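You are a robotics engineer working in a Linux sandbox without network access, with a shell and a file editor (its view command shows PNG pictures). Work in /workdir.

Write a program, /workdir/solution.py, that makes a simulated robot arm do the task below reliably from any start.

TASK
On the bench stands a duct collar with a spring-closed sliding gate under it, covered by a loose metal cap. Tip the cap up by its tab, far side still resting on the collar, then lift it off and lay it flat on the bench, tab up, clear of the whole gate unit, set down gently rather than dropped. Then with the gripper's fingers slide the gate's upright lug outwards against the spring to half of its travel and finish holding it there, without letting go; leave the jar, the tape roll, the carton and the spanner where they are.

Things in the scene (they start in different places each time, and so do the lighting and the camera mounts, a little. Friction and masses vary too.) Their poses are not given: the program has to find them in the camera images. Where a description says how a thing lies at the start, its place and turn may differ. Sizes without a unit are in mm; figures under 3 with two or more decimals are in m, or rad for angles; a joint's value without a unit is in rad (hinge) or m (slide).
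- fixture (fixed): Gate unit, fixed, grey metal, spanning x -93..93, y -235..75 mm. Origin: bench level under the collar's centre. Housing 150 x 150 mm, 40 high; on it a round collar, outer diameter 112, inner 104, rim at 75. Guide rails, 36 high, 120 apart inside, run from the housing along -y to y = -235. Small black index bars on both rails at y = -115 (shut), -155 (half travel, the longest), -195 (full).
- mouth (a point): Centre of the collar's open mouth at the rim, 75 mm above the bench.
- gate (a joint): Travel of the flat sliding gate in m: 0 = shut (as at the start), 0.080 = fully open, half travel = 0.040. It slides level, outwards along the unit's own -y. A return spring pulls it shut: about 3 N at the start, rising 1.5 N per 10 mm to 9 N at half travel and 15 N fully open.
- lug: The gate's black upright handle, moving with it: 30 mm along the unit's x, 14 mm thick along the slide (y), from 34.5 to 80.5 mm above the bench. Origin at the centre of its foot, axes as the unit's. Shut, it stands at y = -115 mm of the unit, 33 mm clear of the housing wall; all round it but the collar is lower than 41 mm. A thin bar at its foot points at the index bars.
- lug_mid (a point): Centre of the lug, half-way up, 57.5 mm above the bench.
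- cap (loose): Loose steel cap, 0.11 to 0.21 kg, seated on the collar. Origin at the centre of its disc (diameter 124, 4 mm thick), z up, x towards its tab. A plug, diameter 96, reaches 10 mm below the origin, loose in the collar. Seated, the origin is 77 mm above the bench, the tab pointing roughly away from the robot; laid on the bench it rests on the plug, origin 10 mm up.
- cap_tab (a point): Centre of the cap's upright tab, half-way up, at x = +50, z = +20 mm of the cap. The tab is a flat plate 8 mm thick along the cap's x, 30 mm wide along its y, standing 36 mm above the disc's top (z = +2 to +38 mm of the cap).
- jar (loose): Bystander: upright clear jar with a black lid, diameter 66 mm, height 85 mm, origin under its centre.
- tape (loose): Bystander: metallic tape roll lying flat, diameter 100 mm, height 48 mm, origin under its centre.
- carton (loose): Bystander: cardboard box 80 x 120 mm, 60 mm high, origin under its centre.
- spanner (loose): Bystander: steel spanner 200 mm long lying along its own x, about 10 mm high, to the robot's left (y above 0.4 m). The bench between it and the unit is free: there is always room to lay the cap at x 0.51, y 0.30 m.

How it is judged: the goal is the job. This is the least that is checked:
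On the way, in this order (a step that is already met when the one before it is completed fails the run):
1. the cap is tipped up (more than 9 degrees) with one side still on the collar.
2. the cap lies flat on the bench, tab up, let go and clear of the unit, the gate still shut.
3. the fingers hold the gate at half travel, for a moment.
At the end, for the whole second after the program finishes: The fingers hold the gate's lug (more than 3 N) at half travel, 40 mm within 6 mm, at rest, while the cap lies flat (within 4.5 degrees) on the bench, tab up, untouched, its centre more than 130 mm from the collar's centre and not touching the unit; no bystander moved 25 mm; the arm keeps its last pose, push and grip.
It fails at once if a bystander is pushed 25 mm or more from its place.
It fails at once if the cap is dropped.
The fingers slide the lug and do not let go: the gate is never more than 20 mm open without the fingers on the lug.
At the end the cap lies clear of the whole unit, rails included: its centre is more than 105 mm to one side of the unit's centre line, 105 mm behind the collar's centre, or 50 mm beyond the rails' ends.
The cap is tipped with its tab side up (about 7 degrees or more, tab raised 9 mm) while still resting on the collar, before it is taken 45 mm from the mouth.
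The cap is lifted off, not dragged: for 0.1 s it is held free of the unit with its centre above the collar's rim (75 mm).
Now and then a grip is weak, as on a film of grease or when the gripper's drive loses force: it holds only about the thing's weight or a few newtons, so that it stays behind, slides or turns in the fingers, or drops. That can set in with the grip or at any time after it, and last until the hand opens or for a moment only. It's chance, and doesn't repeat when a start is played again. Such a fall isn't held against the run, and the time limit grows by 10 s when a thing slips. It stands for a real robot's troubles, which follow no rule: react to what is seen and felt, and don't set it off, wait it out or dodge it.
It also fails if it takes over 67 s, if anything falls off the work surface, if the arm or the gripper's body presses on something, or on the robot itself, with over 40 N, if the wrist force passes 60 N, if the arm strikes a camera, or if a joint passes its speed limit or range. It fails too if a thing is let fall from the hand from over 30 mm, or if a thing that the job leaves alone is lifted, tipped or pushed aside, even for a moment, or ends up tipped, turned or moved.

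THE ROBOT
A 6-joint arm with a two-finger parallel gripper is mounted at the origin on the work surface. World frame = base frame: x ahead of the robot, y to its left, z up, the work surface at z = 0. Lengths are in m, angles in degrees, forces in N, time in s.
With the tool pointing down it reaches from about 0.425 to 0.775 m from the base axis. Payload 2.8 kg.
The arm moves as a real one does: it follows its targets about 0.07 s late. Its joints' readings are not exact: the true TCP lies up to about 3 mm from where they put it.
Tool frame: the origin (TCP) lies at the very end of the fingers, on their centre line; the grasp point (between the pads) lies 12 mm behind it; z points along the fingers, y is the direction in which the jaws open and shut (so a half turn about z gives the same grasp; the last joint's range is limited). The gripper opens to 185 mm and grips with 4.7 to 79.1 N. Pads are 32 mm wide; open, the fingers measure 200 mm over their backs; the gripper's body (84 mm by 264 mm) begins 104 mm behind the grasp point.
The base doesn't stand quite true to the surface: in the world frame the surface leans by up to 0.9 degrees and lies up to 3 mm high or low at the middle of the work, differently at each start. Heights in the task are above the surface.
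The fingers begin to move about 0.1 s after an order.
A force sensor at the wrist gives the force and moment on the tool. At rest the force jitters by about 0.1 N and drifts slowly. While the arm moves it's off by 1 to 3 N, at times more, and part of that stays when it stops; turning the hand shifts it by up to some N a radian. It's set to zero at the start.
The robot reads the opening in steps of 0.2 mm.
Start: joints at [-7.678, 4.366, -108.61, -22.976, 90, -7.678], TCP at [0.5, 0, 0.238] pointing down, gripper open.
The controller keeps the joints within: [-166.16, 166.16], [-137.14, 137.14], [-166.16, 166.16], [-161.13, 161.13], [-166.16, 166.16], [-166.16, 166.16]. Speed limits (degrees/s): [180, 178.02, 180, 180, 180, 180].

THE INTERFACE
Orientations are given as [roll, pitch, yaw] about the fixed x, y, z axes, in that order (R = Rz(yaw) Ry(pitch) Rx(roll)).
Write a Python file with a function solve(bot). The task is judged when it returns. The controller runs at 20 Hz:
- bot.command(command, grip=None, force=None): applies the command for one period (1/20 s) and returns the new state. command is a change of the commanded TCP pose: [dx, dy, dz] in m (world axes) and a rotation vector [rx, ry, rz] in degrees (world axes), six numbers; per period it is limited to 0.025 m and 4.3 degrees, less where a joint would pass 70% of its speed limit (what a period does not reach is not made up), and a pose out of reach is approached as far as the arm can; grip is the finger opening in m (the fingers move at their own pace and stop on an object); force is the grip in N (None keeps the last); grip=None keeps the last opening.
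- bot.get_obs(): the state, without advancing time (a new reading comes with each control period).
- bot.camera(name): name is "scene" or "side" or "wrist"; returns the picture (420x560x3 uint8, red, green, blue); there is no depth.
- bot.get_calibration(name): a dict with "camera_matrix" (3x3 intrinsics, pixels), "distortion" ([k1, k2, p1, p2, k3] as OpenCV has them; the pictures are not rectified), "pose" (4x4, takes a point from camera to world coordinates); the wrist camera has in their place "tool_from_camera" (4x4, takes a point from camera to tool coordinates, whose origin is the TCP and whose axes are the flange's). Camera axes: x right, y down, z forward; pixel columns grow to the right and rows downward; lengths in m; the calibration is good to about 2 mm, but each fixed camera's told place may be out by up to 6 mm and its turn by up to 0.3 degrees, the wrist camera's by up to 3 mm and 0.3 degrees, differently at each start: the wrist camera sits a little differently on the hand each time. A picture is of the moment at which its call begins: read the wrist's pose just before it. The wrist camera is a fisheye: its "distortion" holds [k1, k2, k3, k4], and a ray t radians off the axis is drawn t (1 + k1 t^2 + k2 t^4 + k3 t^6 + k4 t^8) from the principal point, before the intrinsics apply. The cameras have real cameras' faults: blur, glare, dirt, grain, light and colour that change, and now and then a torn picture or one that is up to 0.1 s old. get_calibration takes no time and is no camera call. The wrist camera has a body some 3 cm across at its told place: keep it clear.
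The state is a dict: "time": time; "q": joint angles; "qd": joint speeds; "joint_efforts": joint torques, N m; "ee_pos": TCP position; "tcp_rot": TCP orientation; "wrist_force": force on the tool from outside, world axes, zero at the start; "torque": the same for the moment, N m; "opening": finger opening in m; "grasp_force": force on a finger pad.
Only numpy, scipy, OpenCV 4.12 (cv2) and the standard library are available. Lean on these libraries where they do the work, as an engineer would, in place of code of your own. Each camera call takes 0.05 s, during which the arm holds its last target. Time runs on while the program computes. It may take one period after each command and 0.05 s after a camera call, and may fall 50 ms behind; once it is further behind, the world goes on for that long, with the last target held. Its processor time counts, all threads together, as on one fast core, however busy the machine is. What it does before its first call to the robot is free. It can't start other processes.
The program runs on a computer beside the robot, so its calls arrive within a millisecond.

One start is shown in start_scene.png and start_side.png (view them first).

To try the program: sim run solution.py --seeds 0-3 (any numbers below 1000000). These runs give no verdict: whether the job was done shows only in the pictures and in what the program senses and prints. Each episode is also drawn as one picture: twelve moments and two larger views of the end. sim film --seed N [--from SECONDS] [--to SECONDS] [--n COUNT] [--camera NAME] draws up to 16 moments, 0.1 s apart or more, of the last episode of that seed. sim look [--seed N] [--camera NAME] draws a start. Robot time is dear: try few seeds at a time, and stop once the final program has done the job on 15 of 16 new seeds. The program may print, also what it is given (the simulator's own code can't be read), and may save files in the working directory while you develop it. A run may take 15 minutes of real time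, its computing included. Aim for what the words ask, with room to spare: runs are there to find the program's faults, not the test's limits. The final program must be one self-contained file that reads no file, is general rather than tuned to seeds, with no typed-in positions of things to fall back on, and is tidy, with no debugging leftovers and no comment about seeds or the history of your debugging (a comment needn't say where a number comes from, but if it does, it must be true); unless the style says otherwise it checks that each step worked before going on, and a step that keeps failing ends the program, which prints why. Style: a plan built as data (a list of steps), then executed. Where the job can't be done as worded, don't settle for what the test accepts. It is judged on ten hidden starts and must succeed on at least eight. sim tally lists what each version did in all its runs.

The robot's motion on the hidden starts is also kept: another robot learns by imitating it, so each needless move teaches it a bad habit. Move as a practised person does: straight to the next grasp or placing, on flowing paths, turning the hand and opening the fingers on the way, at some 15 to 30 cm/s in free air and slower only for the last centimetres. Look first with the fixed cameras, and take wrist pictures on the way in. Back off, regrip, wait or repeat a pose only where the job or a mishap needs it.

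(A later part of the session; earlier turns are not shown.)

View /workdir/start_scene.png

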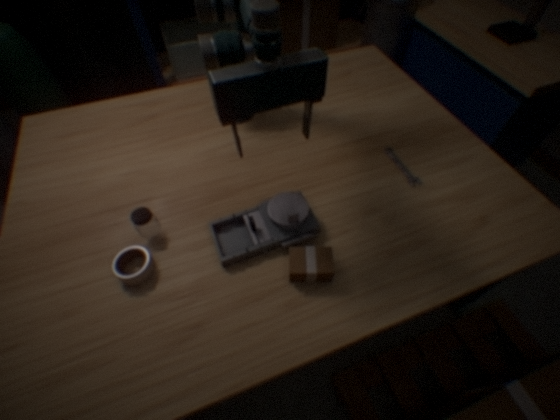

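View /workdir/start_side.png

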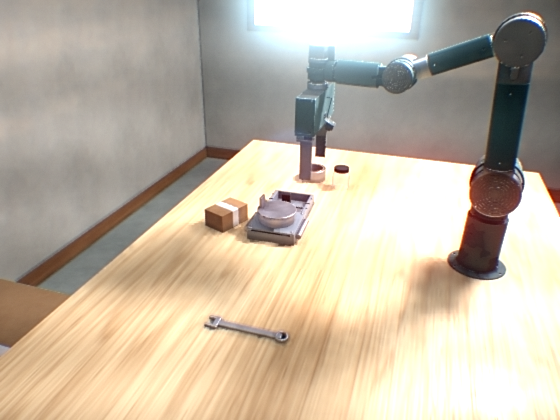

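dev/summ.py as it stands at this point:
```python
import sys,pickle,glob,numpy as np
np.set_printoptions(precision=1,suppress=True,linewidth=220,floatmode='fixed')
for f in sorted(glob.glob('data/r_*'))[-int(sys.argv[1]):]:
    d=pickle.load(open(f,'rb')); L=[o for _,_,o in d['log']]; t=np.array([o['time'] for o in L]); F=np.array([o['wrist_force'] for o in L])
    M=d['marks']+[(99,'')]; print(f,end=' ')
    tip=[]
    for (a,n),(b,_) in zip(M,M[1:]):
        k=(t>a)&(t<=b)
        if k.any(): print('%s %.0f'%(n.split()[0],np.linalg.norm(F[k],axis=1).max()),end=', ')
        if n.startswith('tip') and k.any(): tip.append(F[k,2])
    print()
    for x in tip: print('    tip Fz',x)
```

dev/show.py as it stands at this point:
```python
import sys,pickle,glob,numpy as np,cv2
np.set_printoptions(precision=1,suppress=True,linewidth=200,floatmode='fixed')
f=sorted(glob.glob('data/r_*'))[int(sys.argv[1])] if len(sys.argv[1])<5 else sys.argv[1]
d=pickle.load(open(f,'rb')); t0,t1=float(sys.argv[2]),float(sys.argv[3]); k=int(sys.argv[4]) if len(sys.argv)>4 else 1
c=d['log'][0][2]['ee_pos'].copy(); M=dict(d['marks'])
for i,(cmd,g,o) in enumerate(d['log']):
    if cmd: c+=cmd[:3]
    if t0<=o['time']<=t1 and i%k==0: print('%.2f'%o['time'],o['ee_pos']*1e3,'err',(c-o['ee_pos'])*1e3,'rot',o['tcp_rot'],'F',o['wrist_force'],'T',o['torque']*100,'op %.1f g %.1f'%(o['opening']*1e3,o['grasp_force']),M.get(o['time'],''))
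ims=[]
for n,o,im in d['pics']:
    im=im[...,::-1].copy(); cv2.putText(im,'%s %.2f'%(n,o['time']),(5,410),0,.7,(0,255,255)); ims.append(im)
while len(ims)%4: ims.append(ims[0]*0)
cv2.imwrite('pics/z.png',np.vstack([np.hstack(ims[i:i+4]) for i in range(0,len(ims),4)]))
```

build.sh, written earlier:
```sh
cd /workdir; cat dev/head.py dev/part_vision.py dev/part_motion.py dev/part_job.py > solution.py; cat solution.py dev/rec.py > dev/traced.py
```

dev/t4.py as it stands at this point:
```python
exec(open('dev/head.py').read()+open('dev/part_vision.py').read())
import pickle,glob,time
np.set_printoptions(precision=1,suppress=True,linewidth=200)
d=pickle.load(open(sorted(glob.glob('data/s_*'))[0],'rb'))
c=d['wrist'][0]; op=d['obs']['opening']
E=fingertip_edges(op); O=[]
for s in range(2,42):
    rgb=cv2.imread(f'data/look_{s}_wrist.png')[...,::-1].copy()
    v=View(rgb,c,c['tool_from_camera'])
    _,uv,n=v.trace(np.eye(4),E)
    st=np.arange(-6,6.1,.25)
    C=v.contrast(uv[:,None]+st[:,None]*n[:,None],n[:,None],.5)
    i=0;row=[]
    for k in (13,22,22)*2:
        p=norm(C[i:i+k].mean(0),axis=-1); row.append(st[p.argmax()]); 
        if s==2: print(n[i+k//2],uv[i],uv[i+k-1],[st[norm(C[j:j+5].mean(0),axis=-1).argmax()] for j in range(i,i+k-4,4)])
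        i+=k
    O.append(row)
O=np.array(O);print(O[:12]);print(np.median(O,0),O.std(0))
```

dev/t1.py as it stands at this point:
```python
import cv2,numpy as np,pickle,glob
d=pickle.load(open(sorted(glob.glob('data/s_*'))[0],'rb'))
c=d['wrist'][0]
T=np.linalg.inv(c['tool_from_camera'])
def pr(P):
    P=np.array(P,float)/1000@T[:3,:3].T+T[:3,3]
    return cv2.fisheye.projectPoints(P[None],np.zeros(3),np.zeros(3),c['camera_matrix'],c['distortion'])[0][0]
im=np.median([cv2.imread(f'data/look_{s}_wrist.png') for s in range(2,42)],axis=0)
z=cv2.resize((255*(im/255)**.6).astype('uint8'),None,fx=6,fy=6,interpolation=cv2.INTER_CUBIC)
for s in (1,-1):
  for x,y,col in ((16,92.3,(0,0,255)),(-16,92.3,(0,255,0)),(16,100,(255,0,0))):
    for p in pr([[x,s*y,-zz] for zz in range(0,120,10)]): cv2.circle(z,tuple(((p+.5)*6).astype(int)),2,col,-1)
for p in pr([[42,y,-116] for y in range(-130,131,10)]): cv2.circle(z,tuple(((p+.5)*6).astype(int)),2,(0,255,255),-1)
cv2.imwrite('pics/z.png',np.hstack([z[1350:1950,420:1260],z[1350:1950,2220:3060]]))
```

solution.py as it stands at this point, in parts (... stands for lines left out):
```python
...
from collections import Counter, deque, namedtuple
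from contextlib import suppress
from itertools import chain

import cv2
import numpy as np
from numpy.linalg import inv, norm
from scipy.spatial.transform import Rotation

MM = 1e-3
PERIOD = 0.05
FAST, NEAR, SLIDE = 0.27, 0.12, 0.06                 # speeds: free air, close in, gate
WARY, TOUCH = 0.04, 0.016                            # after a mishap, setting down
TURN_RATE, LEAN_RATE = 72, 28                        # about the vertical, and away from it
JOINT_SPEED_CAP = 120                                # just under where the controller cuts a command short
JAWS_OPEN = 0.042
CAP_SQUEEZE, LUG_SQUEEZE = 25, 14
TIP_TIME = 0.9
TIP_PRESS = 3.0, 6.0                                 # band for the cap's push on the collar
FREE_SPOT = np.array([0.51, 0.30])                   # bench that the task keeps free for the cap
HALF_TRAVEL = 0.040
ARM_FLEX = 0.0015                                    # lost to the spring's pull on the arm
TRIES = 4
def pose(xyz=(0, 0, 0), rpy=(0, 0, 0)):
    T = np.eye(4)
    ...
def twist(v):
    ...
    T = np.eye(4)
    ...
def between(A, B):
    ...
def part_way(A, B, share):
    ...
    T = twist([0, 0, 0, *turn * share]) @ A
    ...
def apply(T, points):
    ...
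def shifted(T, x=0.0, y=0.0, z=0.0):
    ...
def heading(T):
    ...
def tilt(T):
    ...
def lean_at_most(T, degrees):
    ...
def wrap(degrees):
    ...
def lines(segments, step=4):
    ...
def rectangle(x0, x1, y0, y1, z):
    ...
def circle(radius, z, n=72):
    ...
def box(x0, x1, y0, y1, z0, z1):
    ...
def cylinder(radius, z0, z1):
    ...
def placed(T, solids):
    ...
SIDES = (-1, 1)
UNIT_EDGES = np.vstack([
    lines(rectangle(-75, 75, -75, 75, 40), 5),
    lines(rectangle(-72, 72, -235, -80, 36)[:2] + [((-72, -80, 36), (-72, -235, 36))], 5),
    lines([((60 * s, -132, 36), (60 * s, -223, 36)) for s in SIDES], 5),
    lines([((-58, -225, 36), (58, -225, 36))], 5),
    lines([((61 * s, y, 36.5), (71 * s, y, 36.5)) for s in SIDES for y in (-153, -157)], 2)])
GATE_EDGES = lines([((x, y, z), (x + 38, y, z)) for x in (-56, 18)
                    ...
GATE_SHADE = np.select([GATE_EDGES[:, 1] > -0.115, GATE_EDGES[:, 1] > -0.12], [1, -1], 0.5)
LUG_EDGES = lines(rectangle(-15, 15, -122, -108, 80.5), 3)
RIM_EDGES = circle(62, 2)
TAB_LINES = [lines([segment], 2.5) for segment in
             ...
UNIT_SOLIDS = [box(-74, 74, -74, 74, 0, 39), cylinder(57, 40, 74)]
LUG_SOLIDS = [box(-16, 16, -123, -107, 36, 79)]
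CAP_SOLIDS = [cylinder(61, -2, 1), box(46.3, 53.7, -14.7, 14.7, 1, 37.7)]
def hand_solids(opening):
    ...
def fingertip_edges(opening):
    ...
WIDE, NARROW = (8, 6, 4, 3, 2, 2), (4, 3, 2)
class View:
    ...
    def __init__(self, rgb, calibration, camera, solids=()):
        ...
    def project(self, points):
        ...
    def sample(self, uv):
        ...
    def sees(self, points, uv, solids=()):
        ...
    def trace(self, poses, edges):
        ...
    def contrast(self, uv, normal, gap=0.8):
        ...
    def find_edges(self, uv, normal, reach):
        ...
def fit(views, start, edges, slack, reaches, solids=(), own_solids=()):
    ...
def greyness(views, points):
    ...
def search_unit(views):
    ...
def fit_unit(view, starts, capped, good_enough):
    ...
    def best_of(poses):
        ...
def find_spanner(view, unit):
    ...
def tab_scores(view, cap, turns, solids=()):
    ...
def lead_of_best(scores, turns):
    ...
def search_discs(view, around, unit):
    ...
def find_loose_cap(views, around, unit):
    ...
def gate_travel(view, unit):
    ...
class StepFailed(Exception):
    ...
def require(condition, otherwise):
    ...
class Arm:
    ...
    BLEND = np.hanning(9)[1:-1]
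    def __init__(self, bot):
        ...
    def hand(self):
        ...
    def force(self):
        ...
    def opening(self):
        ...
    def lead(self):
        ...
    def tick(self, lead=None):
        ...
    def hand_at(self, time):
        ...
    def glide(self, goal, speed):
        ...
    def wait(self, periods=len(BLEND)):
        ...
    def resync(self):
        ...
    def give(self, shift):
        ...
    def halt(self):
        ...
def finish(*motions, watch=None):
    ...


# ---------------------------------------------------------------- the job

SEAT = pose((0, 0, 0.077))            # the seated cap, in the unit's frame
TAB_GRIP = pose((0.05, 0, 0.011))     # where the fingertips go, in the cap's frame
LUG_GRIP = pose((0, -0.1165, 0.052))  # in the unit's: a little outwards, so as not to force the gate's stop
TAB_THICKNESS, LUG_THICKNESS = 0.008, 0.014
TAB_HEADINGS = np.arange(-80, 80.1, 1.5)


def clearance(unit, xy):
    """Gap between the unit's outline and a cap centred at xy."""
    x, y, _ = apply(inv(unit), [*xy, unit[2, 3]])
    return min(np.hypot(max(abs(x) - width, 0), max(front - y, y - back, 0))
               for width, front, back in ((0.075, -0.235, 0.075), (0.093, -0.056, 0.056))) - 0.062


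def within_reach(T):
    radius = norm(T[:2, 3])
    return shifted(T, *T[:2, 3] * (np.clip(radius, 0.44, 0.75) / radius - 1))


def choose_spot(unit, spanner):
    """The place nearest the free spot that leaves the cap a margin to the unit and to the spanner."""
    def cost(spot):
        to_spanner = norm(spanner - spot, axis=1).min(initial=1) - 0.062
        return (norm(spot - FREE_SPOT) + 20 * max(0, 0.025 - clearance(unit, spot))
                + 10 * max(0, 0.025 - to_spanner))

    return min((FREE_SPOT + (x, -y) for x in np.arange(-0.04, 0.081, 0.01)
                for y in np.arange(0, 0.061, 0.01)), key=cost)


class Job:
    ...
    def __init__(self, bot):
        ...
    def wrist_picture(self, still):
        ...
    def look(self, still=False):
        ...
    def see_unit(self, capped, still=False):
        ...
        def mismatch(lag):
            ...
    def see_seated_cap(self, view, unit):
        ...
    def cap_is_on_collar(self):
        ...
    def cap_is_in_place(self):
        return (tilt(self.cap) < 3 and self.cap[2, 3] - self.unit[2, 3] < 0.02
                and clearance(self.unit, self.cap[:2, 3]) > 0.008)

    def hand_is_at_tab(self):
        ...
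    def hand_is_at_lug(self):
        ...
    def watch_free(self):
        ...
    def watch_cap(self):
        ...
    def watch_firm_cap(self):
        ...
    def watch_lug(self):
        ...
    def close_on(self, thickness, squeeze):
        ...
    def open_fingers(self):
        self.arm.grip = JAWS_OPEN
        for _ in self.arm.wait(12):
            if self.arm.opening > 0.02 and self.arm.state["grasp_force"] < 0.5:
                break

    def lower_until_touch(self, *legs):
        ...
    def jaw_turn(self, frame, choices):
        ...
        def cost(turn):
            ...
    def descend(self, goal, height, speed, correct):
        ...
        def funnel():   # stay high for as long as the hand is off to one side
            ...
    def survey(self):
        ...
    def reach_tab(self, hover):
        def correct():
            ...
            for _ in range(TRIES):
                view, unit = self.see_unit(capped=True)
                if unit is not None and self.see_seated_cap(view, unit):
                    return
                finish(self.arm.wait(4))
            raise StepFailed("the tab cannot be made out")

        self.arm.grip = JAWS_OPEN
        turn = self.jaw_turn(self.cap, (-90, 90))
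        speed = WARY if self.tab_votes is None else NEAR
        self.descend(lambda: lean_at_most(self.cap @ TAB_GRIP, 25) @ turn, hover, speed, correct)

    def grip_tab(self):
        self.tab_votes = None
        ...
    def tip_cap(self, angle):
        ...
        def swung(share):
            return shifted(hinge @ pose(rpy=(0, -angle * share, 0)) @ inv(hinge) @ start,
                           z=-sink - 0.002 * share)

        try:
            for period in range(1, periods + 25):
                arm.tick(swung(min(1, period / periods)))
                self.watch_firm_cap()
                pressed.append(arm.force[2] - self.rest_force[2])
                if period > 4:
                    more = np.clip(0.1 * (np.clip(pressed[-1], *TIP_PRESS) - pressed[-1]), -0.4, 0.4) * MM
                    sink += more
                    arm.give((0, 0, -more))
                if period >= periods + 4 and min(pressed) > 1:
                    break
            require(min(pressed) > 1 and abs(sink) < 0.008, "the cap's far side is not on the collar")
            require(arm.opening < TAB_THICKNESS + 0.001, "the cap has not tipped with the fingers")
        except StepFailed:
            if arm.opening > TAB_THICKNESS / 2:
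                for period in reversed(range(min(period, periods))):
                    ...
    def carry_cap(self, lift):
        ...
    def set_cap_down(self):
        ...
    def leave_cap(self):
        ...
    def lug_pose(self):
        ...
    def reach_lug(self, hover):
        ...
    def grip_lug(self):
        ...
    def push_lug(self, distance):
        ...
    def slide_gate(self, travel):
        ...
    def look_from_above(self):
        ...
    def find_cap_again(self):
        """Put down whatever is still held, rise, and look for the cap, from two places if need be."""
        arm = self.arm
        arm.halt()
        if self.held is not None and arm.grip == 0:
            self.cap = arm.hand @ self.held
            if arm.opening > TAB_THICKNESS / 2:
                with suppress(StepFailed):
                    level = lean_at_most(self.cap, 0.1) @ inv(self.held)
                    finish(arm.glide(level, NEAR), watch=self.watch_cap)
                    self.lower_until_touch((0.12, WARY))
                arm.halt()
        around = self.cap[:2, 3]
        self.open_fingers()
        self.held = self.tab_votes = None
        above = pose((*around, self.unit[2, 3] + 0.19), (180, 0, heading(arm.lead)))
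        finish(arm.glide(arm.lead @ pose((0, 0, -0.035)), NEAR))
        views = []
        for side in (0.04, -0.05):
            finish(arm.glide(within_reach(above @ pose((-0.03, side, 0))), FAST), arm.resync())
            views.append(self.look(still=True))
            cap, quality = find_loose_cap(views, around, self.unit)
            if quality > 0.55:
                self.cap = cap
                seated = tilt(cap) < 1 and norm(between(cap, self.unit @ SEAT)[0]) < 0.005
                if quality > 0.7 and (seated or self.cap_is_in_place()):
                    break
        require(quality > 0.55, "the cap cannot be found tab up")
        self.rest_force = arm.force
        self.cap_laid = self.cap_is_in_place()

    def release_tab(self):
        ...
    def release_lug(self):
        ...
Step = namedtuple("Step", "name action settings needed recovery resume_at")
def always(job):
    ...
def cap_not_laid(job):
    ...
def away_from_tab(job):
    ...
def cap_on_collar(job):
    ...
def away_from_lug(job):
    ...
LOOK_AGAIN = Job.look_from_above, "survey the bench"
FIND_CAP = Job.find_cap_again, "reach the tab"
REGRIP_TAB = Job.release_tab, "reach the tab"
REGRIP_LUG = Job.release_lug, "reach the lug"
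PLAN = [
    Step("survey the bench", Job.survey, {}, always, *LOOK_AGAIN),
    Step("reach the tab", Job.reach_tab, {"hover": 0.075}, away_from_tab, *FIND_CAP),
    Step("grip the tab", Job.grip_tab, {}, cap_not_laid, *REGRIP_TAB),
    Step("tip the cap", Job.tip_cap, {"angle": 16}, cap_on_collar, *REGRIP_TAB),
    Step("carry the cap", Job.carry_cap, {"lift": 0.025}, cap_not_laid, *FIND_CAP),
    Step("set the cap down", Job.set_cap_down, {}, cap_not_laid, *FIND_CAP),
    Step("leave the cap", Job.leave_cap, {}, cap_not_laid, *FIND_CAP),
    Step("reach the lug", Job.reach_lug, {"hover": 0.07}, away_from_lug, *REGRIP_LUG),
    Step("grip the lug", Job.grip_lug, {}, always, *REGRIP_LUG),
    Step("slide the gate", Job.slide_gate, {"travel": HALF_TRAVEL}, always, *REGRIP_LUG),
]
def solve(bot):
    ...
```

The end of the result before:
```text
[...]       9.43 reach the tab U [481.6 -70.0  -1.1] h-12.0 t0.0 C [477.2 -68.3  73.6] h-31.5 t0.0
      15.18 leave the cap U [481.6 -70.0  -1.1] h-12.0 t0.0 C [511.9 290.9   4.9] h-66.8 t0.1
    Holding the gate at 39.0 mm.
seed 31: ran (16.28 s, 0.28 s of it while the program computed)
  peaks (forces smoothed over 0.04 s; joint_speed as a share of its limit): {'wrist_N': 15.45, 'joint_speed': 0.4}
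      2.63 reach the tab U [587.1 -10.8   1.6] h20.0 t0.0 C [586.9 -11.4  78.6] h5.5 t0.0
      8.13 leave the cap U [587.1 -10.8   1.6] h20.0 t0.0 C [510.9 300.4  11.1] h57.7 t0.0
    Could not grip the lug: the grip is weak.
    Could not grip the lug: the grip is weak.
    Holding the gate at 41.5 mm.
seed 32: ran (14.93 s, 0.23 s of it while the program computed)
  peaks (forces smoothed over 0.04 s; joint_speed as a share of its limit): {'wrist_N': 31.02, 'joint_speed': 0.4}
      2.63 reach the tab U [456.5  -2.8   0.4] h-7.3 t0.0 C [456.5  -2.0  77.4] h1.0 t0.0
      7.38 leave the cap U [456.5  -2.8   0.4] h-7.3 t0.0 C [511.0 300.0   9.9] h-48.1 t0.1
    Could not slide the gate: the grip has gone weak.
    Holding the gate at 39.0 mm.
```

```bash
cd /workdir; python3 dev/summ.py 5 | grep -v Fz; python3 dev/show.py -4 3.7 5.9 | cut -c1-170
```

```text
data/r_1799214668978.pkl reach 2, grip 3, tip 5, grip 1, tip 5, carry 5, RECOVER 28, reach 3, grip 2, tip 5, carry 5, set 8, leave 6, reach 3, grip 2, slide 19, 
 -0.9  0.0  0.0 -0.0]
data/r_1799214683918.pkl reach 3, grip 3, tip 43, grip 3, tip 5, carry 5, set 6, leave 4, reach 5, grip 4, slide 14, 
  0.3 -0.2]
data/r_1799214701651.pkl reach 2, grip 2, tip 4, carry 4, RECOVER 7, reach 2, grip 1, tip 5, carry 7, set 8, leave 5, reach 3, grip 1, slide 26, 
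data/r_1799214716602.pkl reach 2, grip 3, tip 5, carry 5, set 10, leave 9, reach 3, grip 5, grip 7, grip 5, slide 16, 
data/r_1799214731031.pkl reach 2, grip 2, tip 2, carry 3, set 5, leave 4, reach 4, grip 2, slide 28, grip 6, slide 31, 
3.71 [476.0 -23.2 112.6] err [-1.6  1.8  0.2] rot [167.7  -0.3  74.4] F [-4.3  1.8  3.0] T [40.5 98.3  3.3] op 8.0 g 25.3 
3.76 [475.4 -23.1 114.1] err [-1.6  1.8  0.1] rot [166.8  -0.3  74.5] F [-3.5  1.6  3.2] T [38.3 96.2  3.6] op 8.0 g 25.3 
3.81 [474.9 -22.9 115.4] err [-1.5  1.7 -0.0] rot [165.9  -0.3  74.5] F [-2.8  1.7  4.1] T [33.9 75.6  3.5] op 8.0 g 25.3 
3.86 [474.3 -22.8 116.6] err [-1.4  1.7 -0.3] rot [165.2  -0.3  74.5] F [-2.2  0.8  4.3] T [30.2 64.3  2.4] op 8.0 g 25.4 
3.91 [473.4 -22.7 116.9] err [-0.6  1.7 -0.1] rot [164.7  -0.3  74.5] F [-1.9  0.5 -0.2] T [ 8.8 35.0  2.9] op 10.7 g 0.1 
3.96 [472.7 -22.5 116.9] err [-0.1  1.5 -0.2] rot [164.4  -0.3  74.5] F [-0.7  0.9 -1.1] T [16.8 15.8  6.0] op 11.8 g 0.4 
4.01 [472.5 -22.5 116.9] err [ 0.2  1.5 -0.1] rot [164.2  -0.2  74.4] F [-0.8  0.3 -0.8] T [11.2  8.4  4.4] op 12.3 g 0.6 
4.06 [472.5 -22.5 116.8] err [ 0.3  1.5 -0.2] rot [164.2  -0.2  74.4] F [ 0.2  0.5 -1.3] T [11.2  2.9  5.6] op 12.5 g 0.6 
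4.11 [472.4 -22.3 116.6] err [ 0.6  1.2 -0.6] rot [164.2  -0.2  74.4] F [1.2 0.1 1.9] T [  4.2 -43.6   7.8] op 12.5 g 1.5 
4.16 [472.3 -22.1 115.7] err [ 1.0  0.9 -0.6] rot [164.5  -0.2  74.5] F [ 8.6 -0.1  4.3] T [ -18.0 -247.9   15.4] op 12.5 g 5.8 
4.21 [472.8 -22.1 114.7] err [ 1.1  0.8 -0.8] rot [165.0  -0.1  74.5] F [ 8.0 -0.2  3.5] T [ -16.5 -220.6   14.5] op 12.5 g 5.2 
4.26 [473.3 -22.2 113.6] err [ 1.1  0.7 -1.0] rot [165.7  -0.1  74.5] F [ 6.5 -0.1  3.7] T [ -13.9 -199.0   12.2] op 12.5 g 4.7 
4.31 [473.8 -22.2 112.4] err [ 1.2  0.6 -1.2] rot [166.5   0.0  74.5] F [ 5.8 -0.2  3.0] T [ -17.7 -167.1    9.4] op 12.5 g 4.0 
4.36 [475.6 -22.3 112.4] err [-0.2  0.5 -2.6] rot [167.1   0.0  74.5] F [14.9 -2.6  8.2] T [ -84.5 -407.4   11.0] op 8.6 g 10.6 
4.41 [476.3 -22.2 111.1] err [-0.3  0.2 -2.8] rot [168.0   0.0  74.5] F [ 8.4 -1.9  3.7] T [ -76.1 -241.7   10.5] op 8.2 g 24.5 
4.46 [476.8 -22.1 109.8] err [-0.4  0.1 -2.9] rot [168.8   0.1  74.5] F [ 7.6 -2.7  3.8] T [ -85.6 -230.8    9.6] op 8.2 g 24.5 
4.51 [477.5 -22.1 108.7] err [-0.6 -0.0 -3.2] rot [169.7   0.1  74.5] F [-9.2  0.5 26.8] T [-33.3  75.1   2.1] op 8.2 g 25.4 
4.56 [479.0 -22.1 108.6] err [-1.7 -0.2 -4.6] rot [170.3   0.0  74.6] F [-10.2   1.3  34.0] T [-14.7  84.9   1.1] op 8.2 g 25.6 
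4.61 [480.5 -22.2 108.6] err [-2.9 -0.2 -6.1] rot [170.9  -0.0  74.6] F [-11.9   1.9  41.3] T [ -7.9 113.1  -0.6] op 8.2 g 26.3 
4.66 [478.9 -21.6 104.9] err [-0.9 -0.9 -3.8] rot [172.3  -0.0  74.6] F [-1.9  0.8  0.6] T [6.4 7.5 5.0] op 12.3 g 0.0 
4.71 [476.6 -21.2 100.6] err [ 1.8 -1.4 -1.1] rot [173.6   0.0  74.6] F [-2.3 -0.1 -1.2] T [ 6.5 20.3  3.9] op 19.8 g 0.0 
4.76 [476.0 -21.1  98.1] err [ 2.7 -1.6 -0.0] rot [174.7   0.0  74.6] F [-2.5  0.2 -0.6] T [ 4.7 15.6  3.1] op 28.6 g 0.0 
4.81 [476.2 -21.2  96.5] err [ 2.8 -1.6  0.1] rot [175.6   0.0  74.6] F [-2.5  0.8  0.1] T [ 2.8 10.4  4.4] op 36.8 g 0.0 
4.86 [476.8 -21.3  95.2] err [ 2.6 -1.5 -0.1] rot [176.4   0.0  74.6] F [-2.7  0.2 -0.1] T [2.5 8.5 4.0] op 40.2 g 0.0 
4.91 [477.3 -21.4  94.3] err [ 2.3 -1.5 -0.6] rot [177.3   0.0  74.6] F [-2.3  0.5  0.1] T [3.3 5.4 3.3] op 41.3 g 0.0 
4.96 [477.9 -21.6  93.6] err [ 1.8 -1.4 -1.1] rot [178.0   0.0  74.6] F [-2.4  0.5 -0.2] T [2.5 5.4 4.5] op 41.7 g 0.0 
5.01 [478.6 -21.7  93.0] err [ 1.3 -1.3 -1.5] rot [178.7   0.0  74.6] F [-2.1  0.6  0.3] T [1.3 1.1 4.2] op 41.9 g 0.0 
5.06 [479.2 -21.9  92.5] err [ 0.7 -1.1 -1.5] rot [179.2   0.0  74.6] F [-2.0  0.6 -0.2] T [ 0.4 -2.5  4.0] op 41.9 g 0.0 grip the tab
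5.11 [479.6 -22.0  91.9] err [ 0.4 -1.1 -1.3] rot [179.6   0.0  74.6] F [-2.3  0.6 -0.3] T [ 0.8 -2.6  5.7] op 42.1 g 0.0 
5.16 [479.7 -22.0  91.5] err [ 0.3 -1.1 -0.9] rot [179.8  -0.0  74.6] F [-2.0  1.0 -0.1] T [ 0.9 -2.8  4.5] op 42.1 g 0.0 
5.21 [479.7 -22.1  91.3] err [ 0.3 -1.0 -0.6] rot [179.9  -0.0  74.6] F [-2.1  0.9  0.0] T [-0.4 -0.3  5.2] op 38.0 g 0.0 
5.26 [479.6 -22.2  91.1] err [ 0.4 -0.8 -0.5] rot [180.0  -0.0  74.6] F [-2.3  0.9 -0.2] T [-0.0  0.4  4.3] op 30.3 g 0.0 
5.31 [479.5 -22.3  91.0] err [ 0.5 -0.7 -0.4] rot [-180.0   -0.1   74.6] F [-2.5  0.9 -0.3] T [ 0.9 -0.1  3.5] op 21.7 g 0.0 
5.36 [479.7 -22.5  91.0] err [ 0.4 -0.5 -0.4] rot [-180.0   -0.1   74.5] F [-2.3  0.9  0.0] T [1.1 1.4 4.3] op 12.5 g 0.0 
5.41 [479.8 -22.7  91.1] err [ 0.3 -0.4 -0.4] rot [-180.0   -0.1   74.5] F [-2.2  0.7 -2.0] T [-10.8 -15.8   5.8] op 7.9 g 25.0 tip the cap
5.46 [479.9 -22.8  91.1] err [ 0.2 -0.2 -0.4] rot [-180.0   -0.1   74.5] F [-2.3  1.1 -1.5] T [-0.7 -9.4  3.6] op 7.9 g 25.0 
5.51 [479.9 -22.9  91.1] err [ 0.1 -0.1 -0.1] rot [-180.0   -0.1   74.5] F [-2.2  1.0 -1.3] T [-0.6 -9.5  3.9] op 7.9 g 25.0 
5.56 [480.0 -23.0  91.1] err [-0.1 -0.0  0.4] rot [180.0  -0.1  74.5] F [-3.2  0.7 -3.6] T [-2.1  6.7  3.9] op 7.9 g 25.0 
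5.61 [481.6 -23.3  92.5] err [-1.8  0.3 -0.0] rot [179.6  -0.1  74.5] F [-1.7  0.3 -2.1] T [ -4.7 -14.3   3.7] op 7.9 g 25.0 
5.66 [482.7 -23.5  93.7] err [-3.2  0.6 -0.0] rot [178.9  -0.2  74.5] F [-1.5  0.6 -1.2] T [ -5.3 -16.9   5.0] op 7.9 g 25.0 
5.71 [482.5 -23.5  94.2] err [-3.2  0.6  0.6] rot [178.3  -0.2  74.5] F [-2.1  0.9 -1.8] T [-3.2 -7.6  5.0] op 7.9 g 25.0 
5.76 [481.8 -23.3  94.7] err [-2.8  0.6  1.2] rot [177.6  -0.3  74.5] F [-1.8  0.3 -0.3] T [-0.4  7.3  4.9] op 7.9 g 25.0 
5.81 [481.5 -23.3  95.7] err [-2.8  0.6  1.4] rot [176.8  -0.3  74.5] F [-1.2  1.2  2.6] T [18.4 25.0  1.4] op 7.9 g 25.1 
5.86 [481.3 -23.5  97.0] err [-2.9  0.9  1.5] rot [175.9  -0.4  74.5] F [-1.8  1.5  3.0] T [41.3 33.6 -5.5] op 7.9 g 25.2
```

```bash
cd /workdir; . dev/inj.sh; python3 - <<'E'
exec(open('dev/ed.py').read())
edit('dev/head.py','CAP_SQUEEZE, LUG_SQUEEZE = 25, 14','CAP_SQUEEZE, LUG_SQUEEZE, LIGHT_SQUEEZE = 25, 14, 6')
edit('dev/part_job.py','''                for period in reversed''','''                arm.squeeze = LIGHT_SQUEEZE   # swing back, letting the tab slide if it has shifted
                for period in reversed''',
'''> 9:
                        arm.grip = JAWS_OPEN''','''> 9 and arm.grip == 0:
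                        self.open_fingers()''',
'''                if quality > 0.7 and (seated''','''                if seated:
                    self.cap[2, 3] = (self.unit @ SEAT)[2, 3]
                if quality > 0.7 and (seated''')
E
sh dev/build.sh; python3 -m pyflakes solution.py; inj 29 "tip the cap" 0.9 0.5 drop | grep "seed 29:\|peaks\|Could\|Hold"; sim run solution.py --seeds 300-307 | grep -v "drawn\|printed"
```

```text
seed 29: ran (17.34 s, 0.24 s of it while the program computed)
  peaks (forces smoothed over 0.04 s; joint_speed as a share of its limit): {'wrist_N': 21.6, 'joint_speed': 0.42}
    Could not tip the cap: the grip has gone weak.
    Could not tip the cap: the grip has gone weak.
    Holding the gate at 42.0 mm.
seed 300: ran (12.4 s, 0.25 s of it while the program computed)
  peaks (forces smoothed over 0.04 s; joint_speed as a share of its limit): {'wrist_N': 22.34, 'joint_speed': 0.49}
    Holding the gate at 39.5 mm.
seed 301: ran (12.74 s, 0.14 s of it while the program computed)
  peaks (forces smoothed over 0.04 s; joint_speed as a share of its limit): {'wrist_N': 14.09, 'joint_speed': 0.39}
    Holding the gate at 39.0 mm.
seed 302: ran (33.93 s, 1.38 s of it while the program computed)
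  peaks (forces smoothed over 0.04 s; joint_speed as a share of its limit): {'wrist_N': 9.56, 'joint_speed': 0.49}
    Could not leave the cap: the cap does not lie flat and clear.
    Could not leave the cap: the cap does not lie flat and clear.
    Could not leave the cap: the cap does not lie flat and clear.
    Could not leave the cap: the cap does not lie flat and clear.
    Giving up after 4 tries.
seed 303: ran (13.02 s, 0.12 s of it while the program computed)
  peaks (forces smoothed over 0.04 s; joint_speed as a share of its limit): {'wrist_N': 27.56, 'joint_speed': 0.43}
    Holding the gate at 38.5 mm.
seed 304: ran (12.72 s, 0.12 s of it while the program computed)
  peaks (forces smoothed over 0.04 s; joint_speed as a share of its limit): {'wrist_N': 12.26, 'joint_speed': 0.39}
    Holding the gate at 39.5 mm.
seed 305: ran (12.07 s, 0.27 s of it while the program computed)
  peaks (forces smoothed over 0.04 s; joint_speed as a share of its limit): {'wrist_N': 29.81, 'joint_speed': 0.45}
    Holding the gate at 39.5 mm.
seed 306: ran (14.84 s, 0.14 s of it while the program computed)
  peaks (forces smoothed over 0.04 s; joint_speed as a share of its limit): {'wrist_N': 11.37, 'joint_speed': 0.37}
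    Could not tip the cap: the grip has gone weak.
    Holding the gate at 42.0 mm.
seed 307: ran (12.51 s, 0.26 s of it while the program computed)
  peaks (forces smoothed over 0.04 s; joint_speed as a share of its limit): {'wrist_N': 24.71, 'joint_speed': 0.46}
    Holding the gate at 40.5 mm.
8 run
```

```bash
cd /workdir; (cat dev/traced.py; cat <<'E'
_ip=Job.cap_is_in_place
def _x(j):
    r=_ip(j); print('   inplace',r,j.cap[:3,3]*1e3,tilt(j.cap),'unit z',j.unit[2,3]*1e3,'hand z',j.arm.hand[2,3]*1e3)
    if j.arm.state['time']>10: raise SystemExit
    return r
Job.cap_is_in_place=_x
E
) > dev/x.py; sim run dev/x.py --seeds 302
```

```bash
cd /workdir; cp $(ls -t pics/film_*_302.png | tail -1) pics/z.png
```

View /workdir/pics/z.png

```text
seed 302: stopped at 15.48 s: the program stopped with an error, or used up its computing time (15.48 s, 0.58 s of it while the program computed)
  peaks (forces smoothed over 0.04 s; joint_speed as a share of its limit): {'wrist_N': 9.06, 'joint_speed': 0.49}
  printed:
        tab 10 lead 1.24
      0.00 survey the bench U [534.1 155.0  -0.9] h1.2 t0.0 C [533.0 154.5  76.1] h10.0 t0.0
        1.75 unit [-1.1  1.6  0.5] h0.3 t1.0 lag [-0.1 -1.5  2.7]
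        tab 12 lead 1.48
      2.45 reach the tab U [533.0 156.6  -0.6] h1.6 t0.0 C [531.7 156.4  76.4] h11.5 t0.0
       inplace False [511.3 300.5   9.7] 0.073386985585378 unit z -0.6374385629881042 hand z 20.946615948681192
    Could not leave the cap: the cap does not lie flat and clear.
        tab 52 lead 1.72
       inplace False [511.9 299.3  10.6] 8.537736462515939e-07 unit z -0.6374385629881042 hand z 191.76819850653322
        tab 52 lead 2.00
       inplace False [511.7 299.5   9.5] 8.537736462515939e-07 unit z -0.6374385629881042 hand z 186.44471248068845
       inplace False [511.7 299.5   9.5] 8.537736462515939e-07 unit z -0.6374385629881042 hand z 186.44471248068845
      9.52 found [511.7 299.5   9.5] h52.5 t0.0 False
      12.03 reach the tab U [533.0 156.6  -0.6] h1.6 t0.0 C [511.7 299.5   9.5] h52.5 t0.0
       inplace False [510.6 300.3   9.6] 0.013790958197658135 unit z -0.6374385629881042 hand z 20.571919910888234
    /workdir/data/r_1799214831033.pkl
seed 302 drawn, picture: /workdir/pics/film_72_302.png
1 run
```

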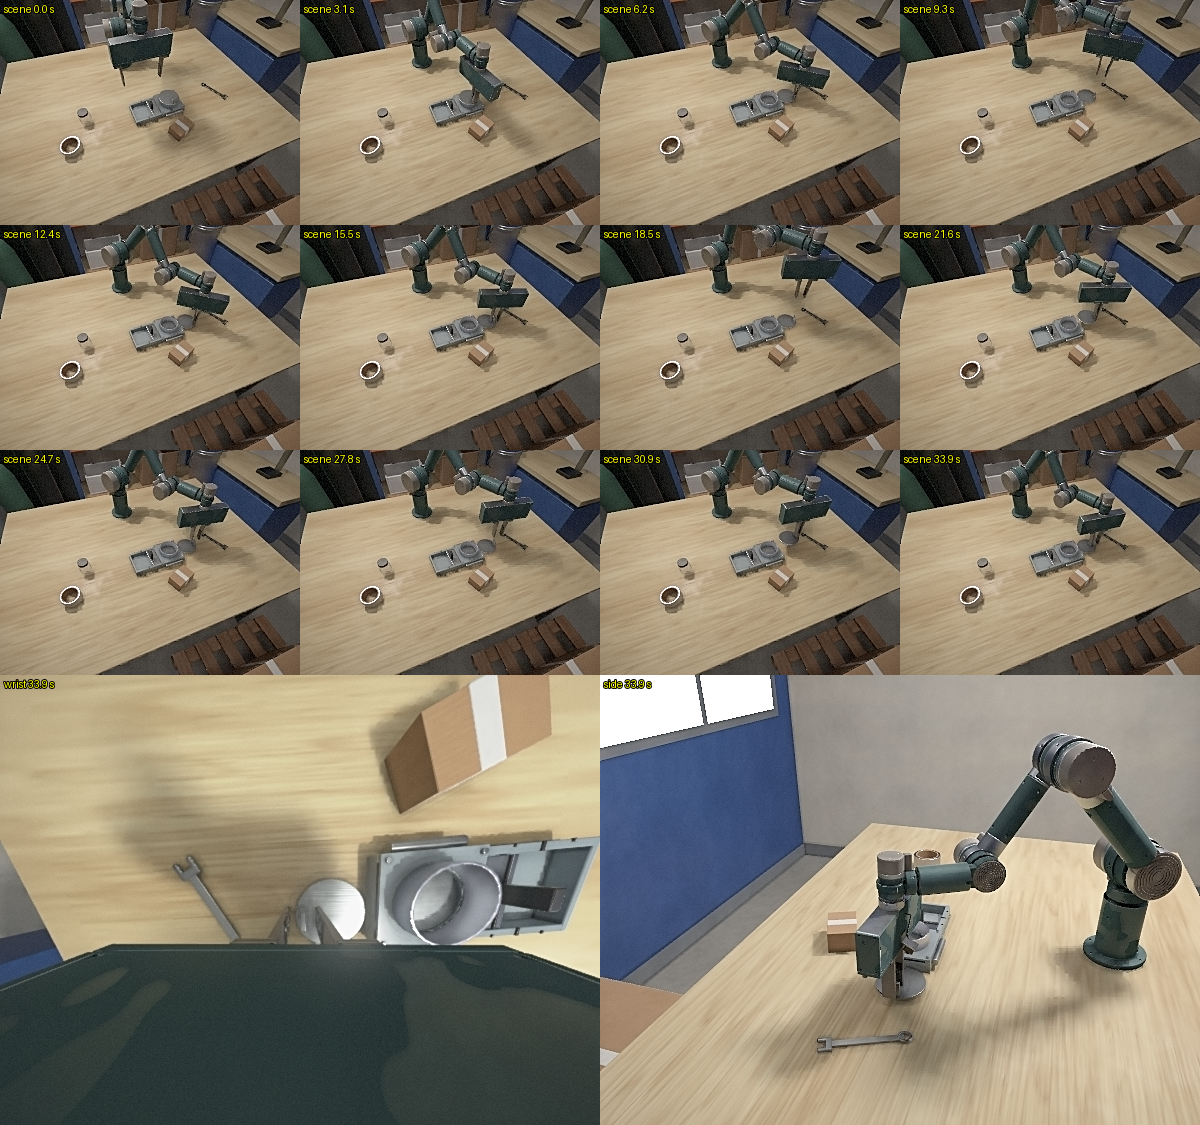

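```bash
cd /workdir; python3 - <<'E'
exec(open('dev/ed.py').read())
edit('dev/part_job.py',('def clearance(','def within_reach'),'''def clearance(unit, xy):
    """Gap between the unit's outline and a cap centred at xy (one place or many)."""
    x, y = ((xy - unit[:2, 3]) @ unit[:2, :2]).T
    gaps = [np.hypot(np.maximum(abs(x) - width, 0), y - np.clip(y, front, back))
            for width, front, back in ((0.075, -0.235, 0.075), (0.093, -0.056, 0.056))]
    return np.minimum(*gaps) - CAP_RADIUS


''',
('    def cost(spot):','class Job'),'''    spots = FREE_SPOT + np.mgrid[-0.09:0.091:0.005, -0.05:0.051:0.005].reshape(2, -1).T
    gaps = np.array([clearance(unit, spots), KDTree(spanner).query(spots)[0] - CAP_RADIUS])
    shortfall = np.maximum(0.025 - gaps, 0).max(0)
    return spots[(norm(spots - FREE_SPOT, axis=1) + 10 * shortfall).argmin()]


''',
'TAB_THICKNESS, LUG_THICKNESS = 0.008, 0.014','CAP_RADIUS, TAB_THICKNESS, LUG_THICKNESS = 0.062, 0.008, 0.014',
'self.unit[2, 3] < 0.02\n','self.unit[2, 3] < 0.026\n','self.cap[:2, 3]) > 0.008','self.cap[:2, 3]) > 0.005')
edit('dev/head.py','from scipy.spatial.transform','from scipy.spatial import KDTree\nfrom scipy.spatial.transform')
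E
sh dev/build.sh; python3 -m pyflakes solution.py; cat > dev/t10.py <<'E'
exec(open('solution.py').read())
import pickle,glob,time
d=pickle.load(open(sorted(glob.glob('data/s_*'))[0],'rb'))
c=d['wrist'][0]; H=pose(d['obs']['ee_pos'],d['obs']['tcp_rot'])
S=[find_spanner(View(cv2.imread(f'data/look_{s}_wrist.png')[...,::-1].copy(),c,H@c['tool_from_camera'],placed(H,hand_solids(.185))),pose((.55,-.05,0))) for s in range(2,42)]
rng=np.random.default_rng(0); R=[];t=time.time()
for i in range(4000):
    U=pose((rng.uniform(.41,.66),rng.uniform(.05,.17),0),(0,0,rng.uniform(-36,36))); P=S[i%40]; s=choose_spot(U,P)
    R.append((clearance(U,s),norm(P-s,axis=1).min()-.062,*s))
R=np.array(R)*1e3; print(np.percentile(R,(0,.1,1,5,50,95,99,100),axis=0).round(),(time.time()-t)/4000)
print(choose_spot(pose((.533,.156,0)),np.zeros((0,2))))
E
python3 dev/t10.py; sim run solution.py --seeds 302 | grep -v printed
```

```text
[[ 23.  23. 425. 285.]
 [ 24.  24. 440. 285.]
 [ 25.  25. 465. 285.]
 [ 25.  25. 500. 295.]
 [ 53.  61. 510. 300.]
 [110. 118. 520. 330.]
 [129. 130. 550. 340.]
 [150. 130. 595. 350.]] 0.0005613255500793457
[0.51 0.32]
seed 302: ran (12.33 s, 0.13 s of it while the program computed)
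  peaks (forces smoothed over 0.04 s; joint_speed as a share of its limit): {'wrist_N': 28.94, 'joint_speed': 0.49}
    Holding the gate at 40.5 mm.
seed 302 drawn, picture: /workdir/pics/film_73_302.png
1 run
```

```bash
cd /workdir; md5sum solution.py; sim run solution.py --seeds 400-407 | grep -v "drawn\|printed" | sed 's/  peaks.*limit)://'
```

```text
5006d1082a6abe4748ef224d853ee5f2  solution.py
seed 400: ran (13.13 s, 0.13 s of it while the program computed)
 {'wrist_N': 21.64, 'joint_speed': 0.38}
    Holding the gate at 40.0 mm.
seed 401: ran (13.07 s, 0.12 s of it while the program computed)
 {'wrist_N': 9.27, 'joint_speed': 0.42}
    Holding the gate at 41.0 mm.
seed 402: ran (12.99 s, 0.14 s of it while the program computed)
 {'wrist_N': 18.89, 'joint_speed': 0.47}
    Holding the gate at 42.0 mm.
seed 403: ran (12.57 s, 0.12 s of it while the program computed)
 {'wrist_N': 12.47, 'joint_speed': 0.52}
    Holding the gate at 39.5 mm.
seed 404: ran (12.18 s, 0.18 s of it while the program computed)
 {'wrist_N': 12.21, 'joint_speed': 0.5}
    Holding the gate at 42.0 mm.
seed 405: ran (14.98 s, 0.13 s of it while the program computed)
 {'wrist_N': 12.44, 'joint_speed': 0.4}
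    Could not tip the cap: the grip has gone weak.
    Holding the gate at 42.0 mm.
seed 406: ran (13.39 s, 0.14 s of it while the program computed)
 {'wrist_N': 10.14, 'joint_speed': 0.38}
    Holding the gate at 39.0 mm.
seed 407: ran (14.69 s, 0.29 s of it while the program computed)
 {'wrist_N': 24.77, 'joint_speed': 0.37}
    Holding the gate at 39.5 mm.
8 run
```

```bash
cd /workdir; sim run solution.py --seeds 408-415 | grep -v "drawn\|printed" | sed 's/  peaks.*limit)://'; python3 -c "
import cv2,glob,numpy as np
im=[cv2.resize(cv2.imread(glob.glob(f'pics/film_*_{s}.png')[0])[675:],None,fx=.55,fy=.55,interpolation=cv2.INTER_AREA) for s in range(400,416)]
im+= [im[0]*0]*2
cv2.imwrite('pics/end0.png',np.vstack([np.hstack(im[i:i+3]) for i in range(0,18,3)]))
"; sim tally solution.py | tail -8; grep -n "#" solution.py | grep -v -- "-----"
```

View /workdir/pics/end0.png

```text
seed 408: ran (12.54 s, 0.14 s of it while the program computed)
 {'wrist_N': 23.9, 'joint_speed': 0.39}
    Holding the gate at 38.5 mm.
seed 409: ran (12.59 s, 0.14 s of it while the program computed)
 {'wrist_N': 15.59, 'joint_speed': 0.45}
    Holding the gate at 39.5 mm.
seed 410: ran (11.62 s, 0.28 s of it while the program computed)
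 {'wrist_N': 13.95, 'joint_speed': 0.44}
    Holding the gate at 40.5 mm.
seed 411: ran (13.41 s, 0.26 s of it while the program computed)
 {'wrist_N': 22.77, 'joint_speed': 0.48}
    Holding the gate at 40.0 mm.
seed 412: ran (13.78 s, 0.13 s of it while the program computed)
 {'wrist_N': 25.26, 'joint_speed': 0.4}
    Could not tip the cap: the grip has gone weak.
    Holding the gate at 39.0 mm.
seed 413: ran (12.33 s, 0.13 s of it while the program computed)
 {'wrist_N': 28.58, 'joint_speed': 0.38}
    Holding the gate at 39.5 mm.
seed 414: ran (13.42 s, 0.22 s of it while the program computed)
 {'wrist_N': 22.96, 'joint_speed': 0.43}
    Holding the gate at 39.5 mm.
seed 415: ran (12.21 s, 0.26 s of it while the program computed)
 {'wrist_N': 27.89, 'joint_speed': 0.52}
    Holding the gate at 40.5 mm.
8 run
version 23, dev/inj_29.py: 1 runs, on seeds 29; peak wrist force 38 N, highest fall 0 mm, largest shift of a thing to be left alone 0 mm
version 24, dev/inj_30.py: 1 runs, on seeds 30; peak wrist force 26 N, highest fall 4 mm, largest shift of a thing to be left alone 0 mm
version 25, dev/inj_31.py: 1 runs, on seeds 31; peak wrist force 15 N, highest fall 0 mm, largest shift of a thing to be left alone 0 mm
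version 26, dev/inj_32.py: 1 runs, on seeds 32; peak wrist force 31 N, highest fall 0 mm, largest shift of a thing to be left alone 0 mm
version 27, dev/inj_29.py: 1 runs, on seeds 29; peak wrist force 22 N, highest fall 0 mm, largest shift of a thing to be left alone 0 mm
version 28, solution.py: 8 runs, on seeds 300-307; peak wrist force 30 N, highest fall 0 mm, largest shift of a thing to be left alone 0 mm
version 29, dev/x.py: 1 runs, on seeds 302; peak wrist force 9 N, highest fall 0 mm, largest shift of a thing to be left alone 0 mm
version 30, solution.py as it stands: 17 runs, on seeds 302,400-415; peak wrist force 29 N, highest fall 0 mm, largest shift of a thing to be left alone 0 mm
19:FAST, NEAR, SLIDE = 0.27, 0.12, 0.06                 # speeds: free air, close in, gate
20:WARY, TOUCH = 0.04, 0.016                            # after a mishap, setting down
21:TURN_RATE, LEAN_RATE = 72, 28                        # about the vertical, and away from it
22:JOINT_SPEED_CAP = 120                                # just under where the controller cuts a command short
26:TIP_PRESS = 3.0, 6.0                                 # band for the cap's push on the collar
27:FREE_SPOT = np.array([0.51, 0.30])                   # bench that the task keeps free for the cap
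29:ARM_FLEX = 0.0015                                    # lost to the spring's pull on the arm
89:# An edge model is an array of rows [point, tangent]; a solid is (low corner, high corner, round).
422:        self.weak_for = 0   # periods for which the pads have pressed much less than ordered
512:SEAT = pose((0, 0, 0.077))            # the seated cap, in the unit's frame
513:TAB_GRIP = pose((0.05, 0, 0.011))     # where the fingertips go, in the cap's frame
514:LUG_GRIP = pose((0, -0.1165, 0.052))  # in the unit's: a little outwards, so as not to force the gate's stop
548:        self.tab_votes = None     # evidence for the tab's heading, while the cap is untouched
549:        self.held = None          # the cap's pose in the tool frame
553:    # -- seeing
616:    # -- feeling and handling
675:        def funnel():   # stay high for as long as the hand is off to one side
687:    # -- steps
702:        self.tab_votes = np.cos(np.radians(TAB_HEADINGS))   # a faint preference for pointing away
753:                arm.squeeze = LIGHT_SQUEEZE   # swing back, letting the tab slide if it has shifted
817:    # -- recoveries
```

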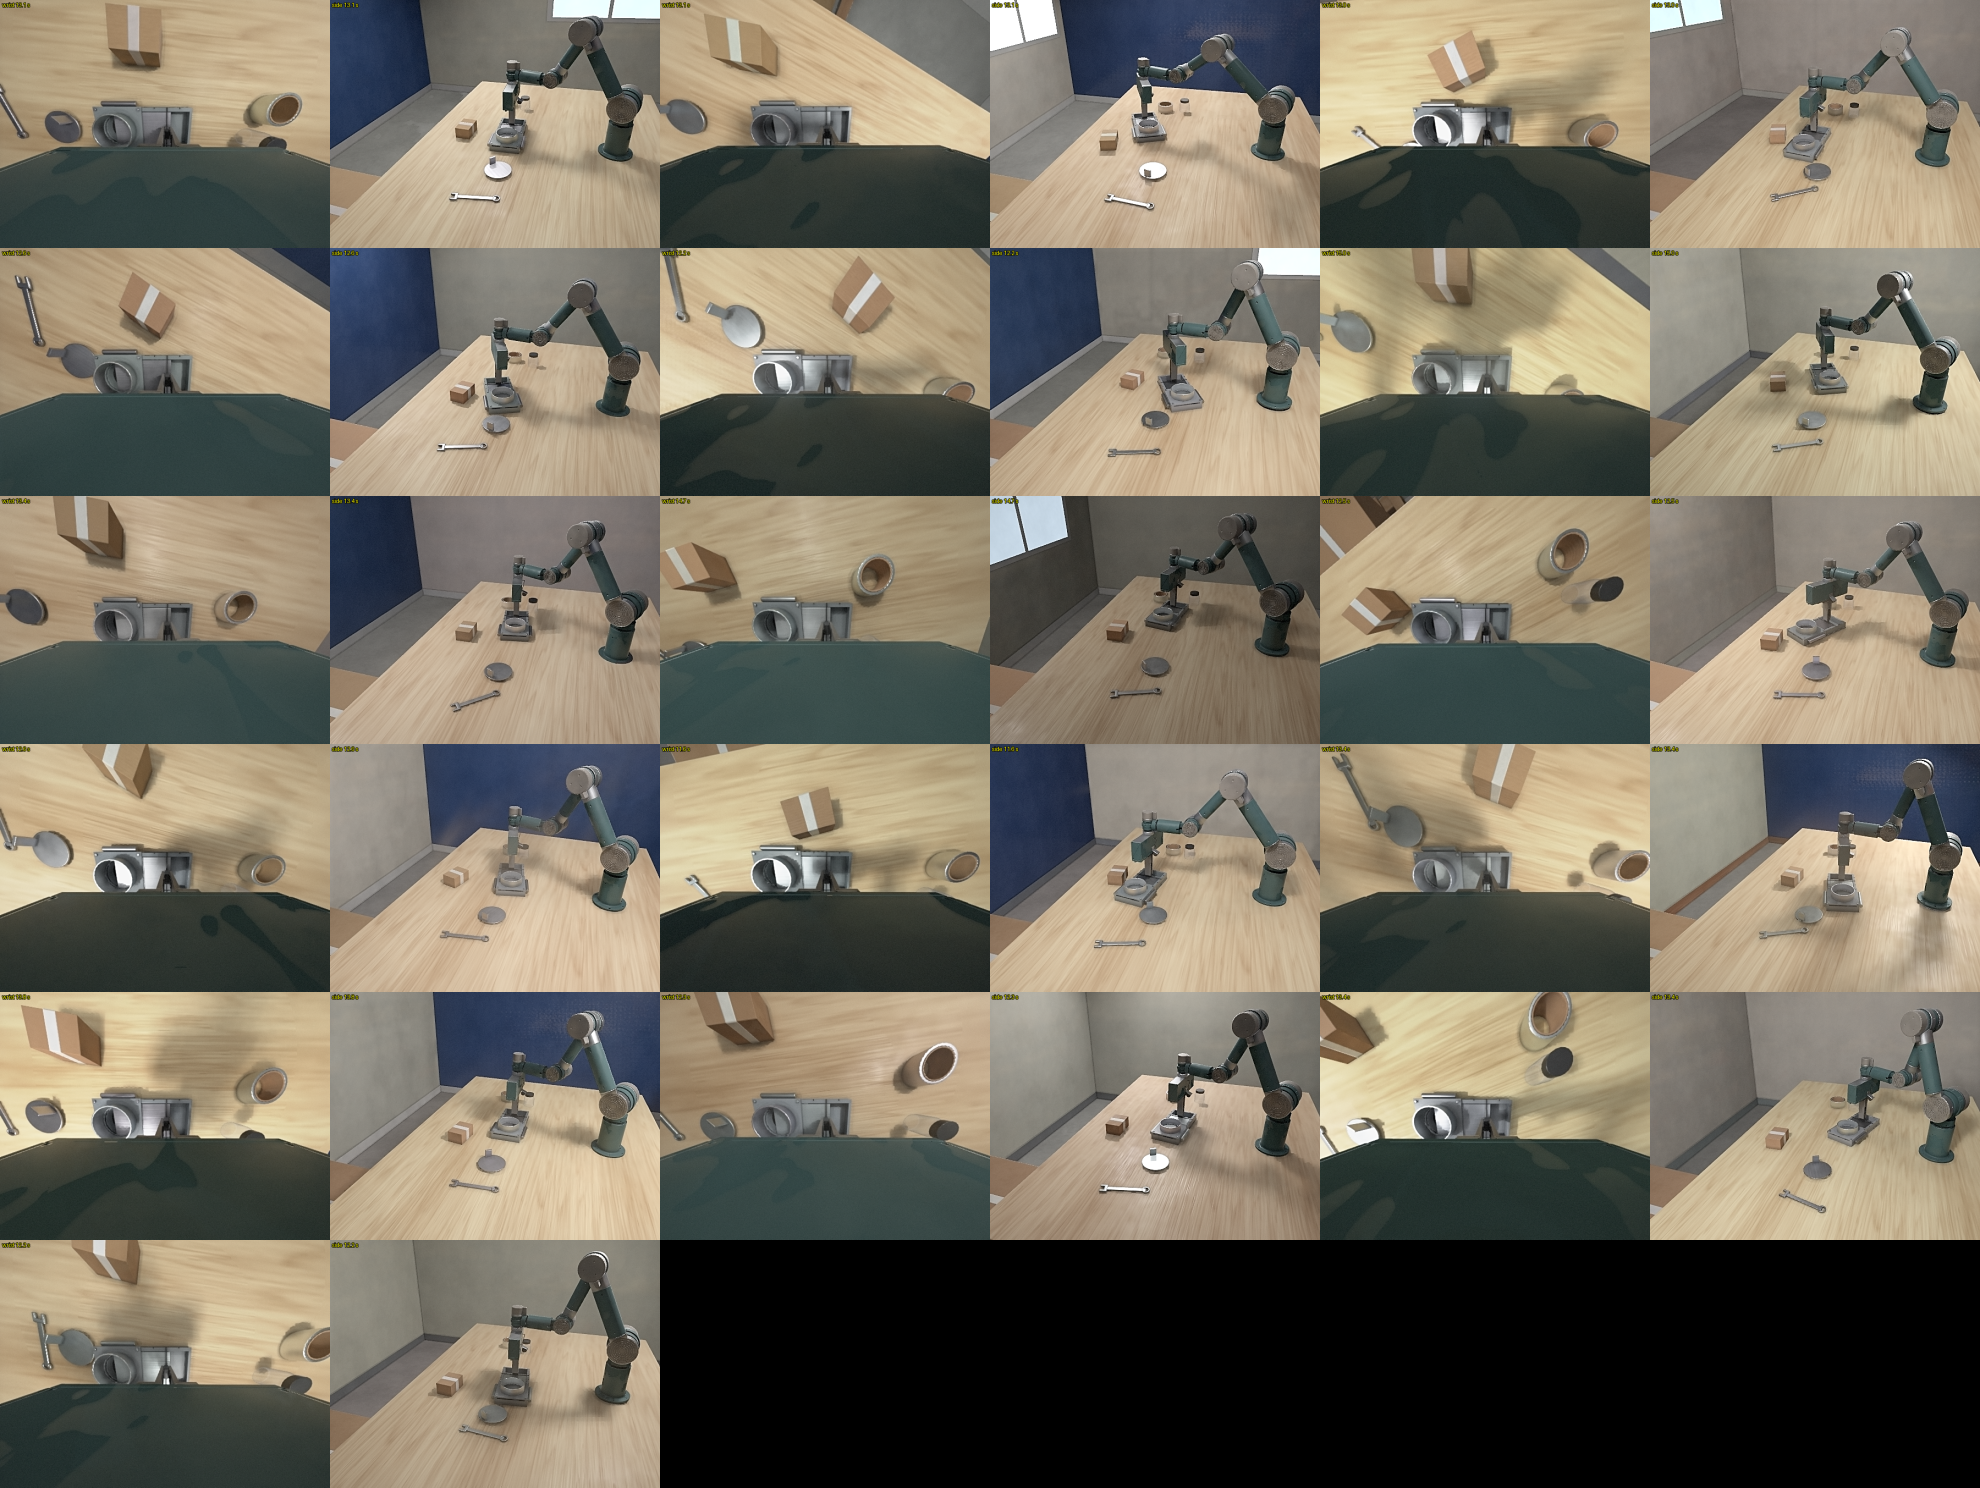

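```bash
cd /workdir; sim tally | cut -c1-190; md5sum solution.py
```

```text
versions 1-18: 39 runs
version 19, solution.py: 16 runs, on seeds 200-215; peak wrist force 66 N, highest fall 1 mm, largest shift of a thing to be left alone 0 mm
version 20, dev/inj_210.py: 1 runs, on seeds 210; peak wrist force 68 N, highest fall 1 mm, largest shift of a thing to be left alone 0 mm
version 21, dev/inj_210.py: 1 runs, on seeds 210; peak wrist force 30 N, highest fall 1 mm, largest shift of a thing to be left alone 0 mm
version 22, dev/inj_12.py: 1 runs, on seeds 12; peak wrist force 23 N, highest fall 0 mm, largest shift of a thing to be left alone 0 mm
version 23, dev/inj_29.py: 1 runs, on seeds 29; peak wrist force 38 N, highest fall 0 mm, largest shift of a thing to be left alone 0 mm
version 24, dev/inj_30.py: 1 runs, on seeds 30; peak wrist force 26 N, highest fall 4 mm, largest shift of a thing to be left alone 0 mm
version 25, dev/inj_31.py: 1 runs, on seeds 31; peak wrist force 15 N, highest fall 0 mm, largest shift of a thing to be left alone 0 mm
version 26, dev/inj_32.py: 1 runs, on seeds 32; peak wrist force 31 N, highest fall 0 mm, largest shift of a thing to be left alone 0 mm
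version 27, dev/inj_29.py: 1 runs, on seeds 29; peak wrist force 22 N, highest fall 0 mm, largest shift of a thing to be left alone 0 mm
version 28, solution.py: 8 runs, on seeds 300-307; peak wrist force 30 N, highest fall 0 mm, largest shift of a thing to be left alone 0 mm
version 29, dev/x.py: 1 runs, on seeds 302; peak wrist force 9 N, highest fall 0 mm, largest shift of a thing to be left alone 0 mm
version 30, solution.py as it stands: 17 runs, on seeds 302,400-415; peak wrist force 29 N, highest fall 0 mm, largest shift of a thing to be left alone 0 mm
5006d1082a6abe4748ef224d853ee5f2  solution.py
```

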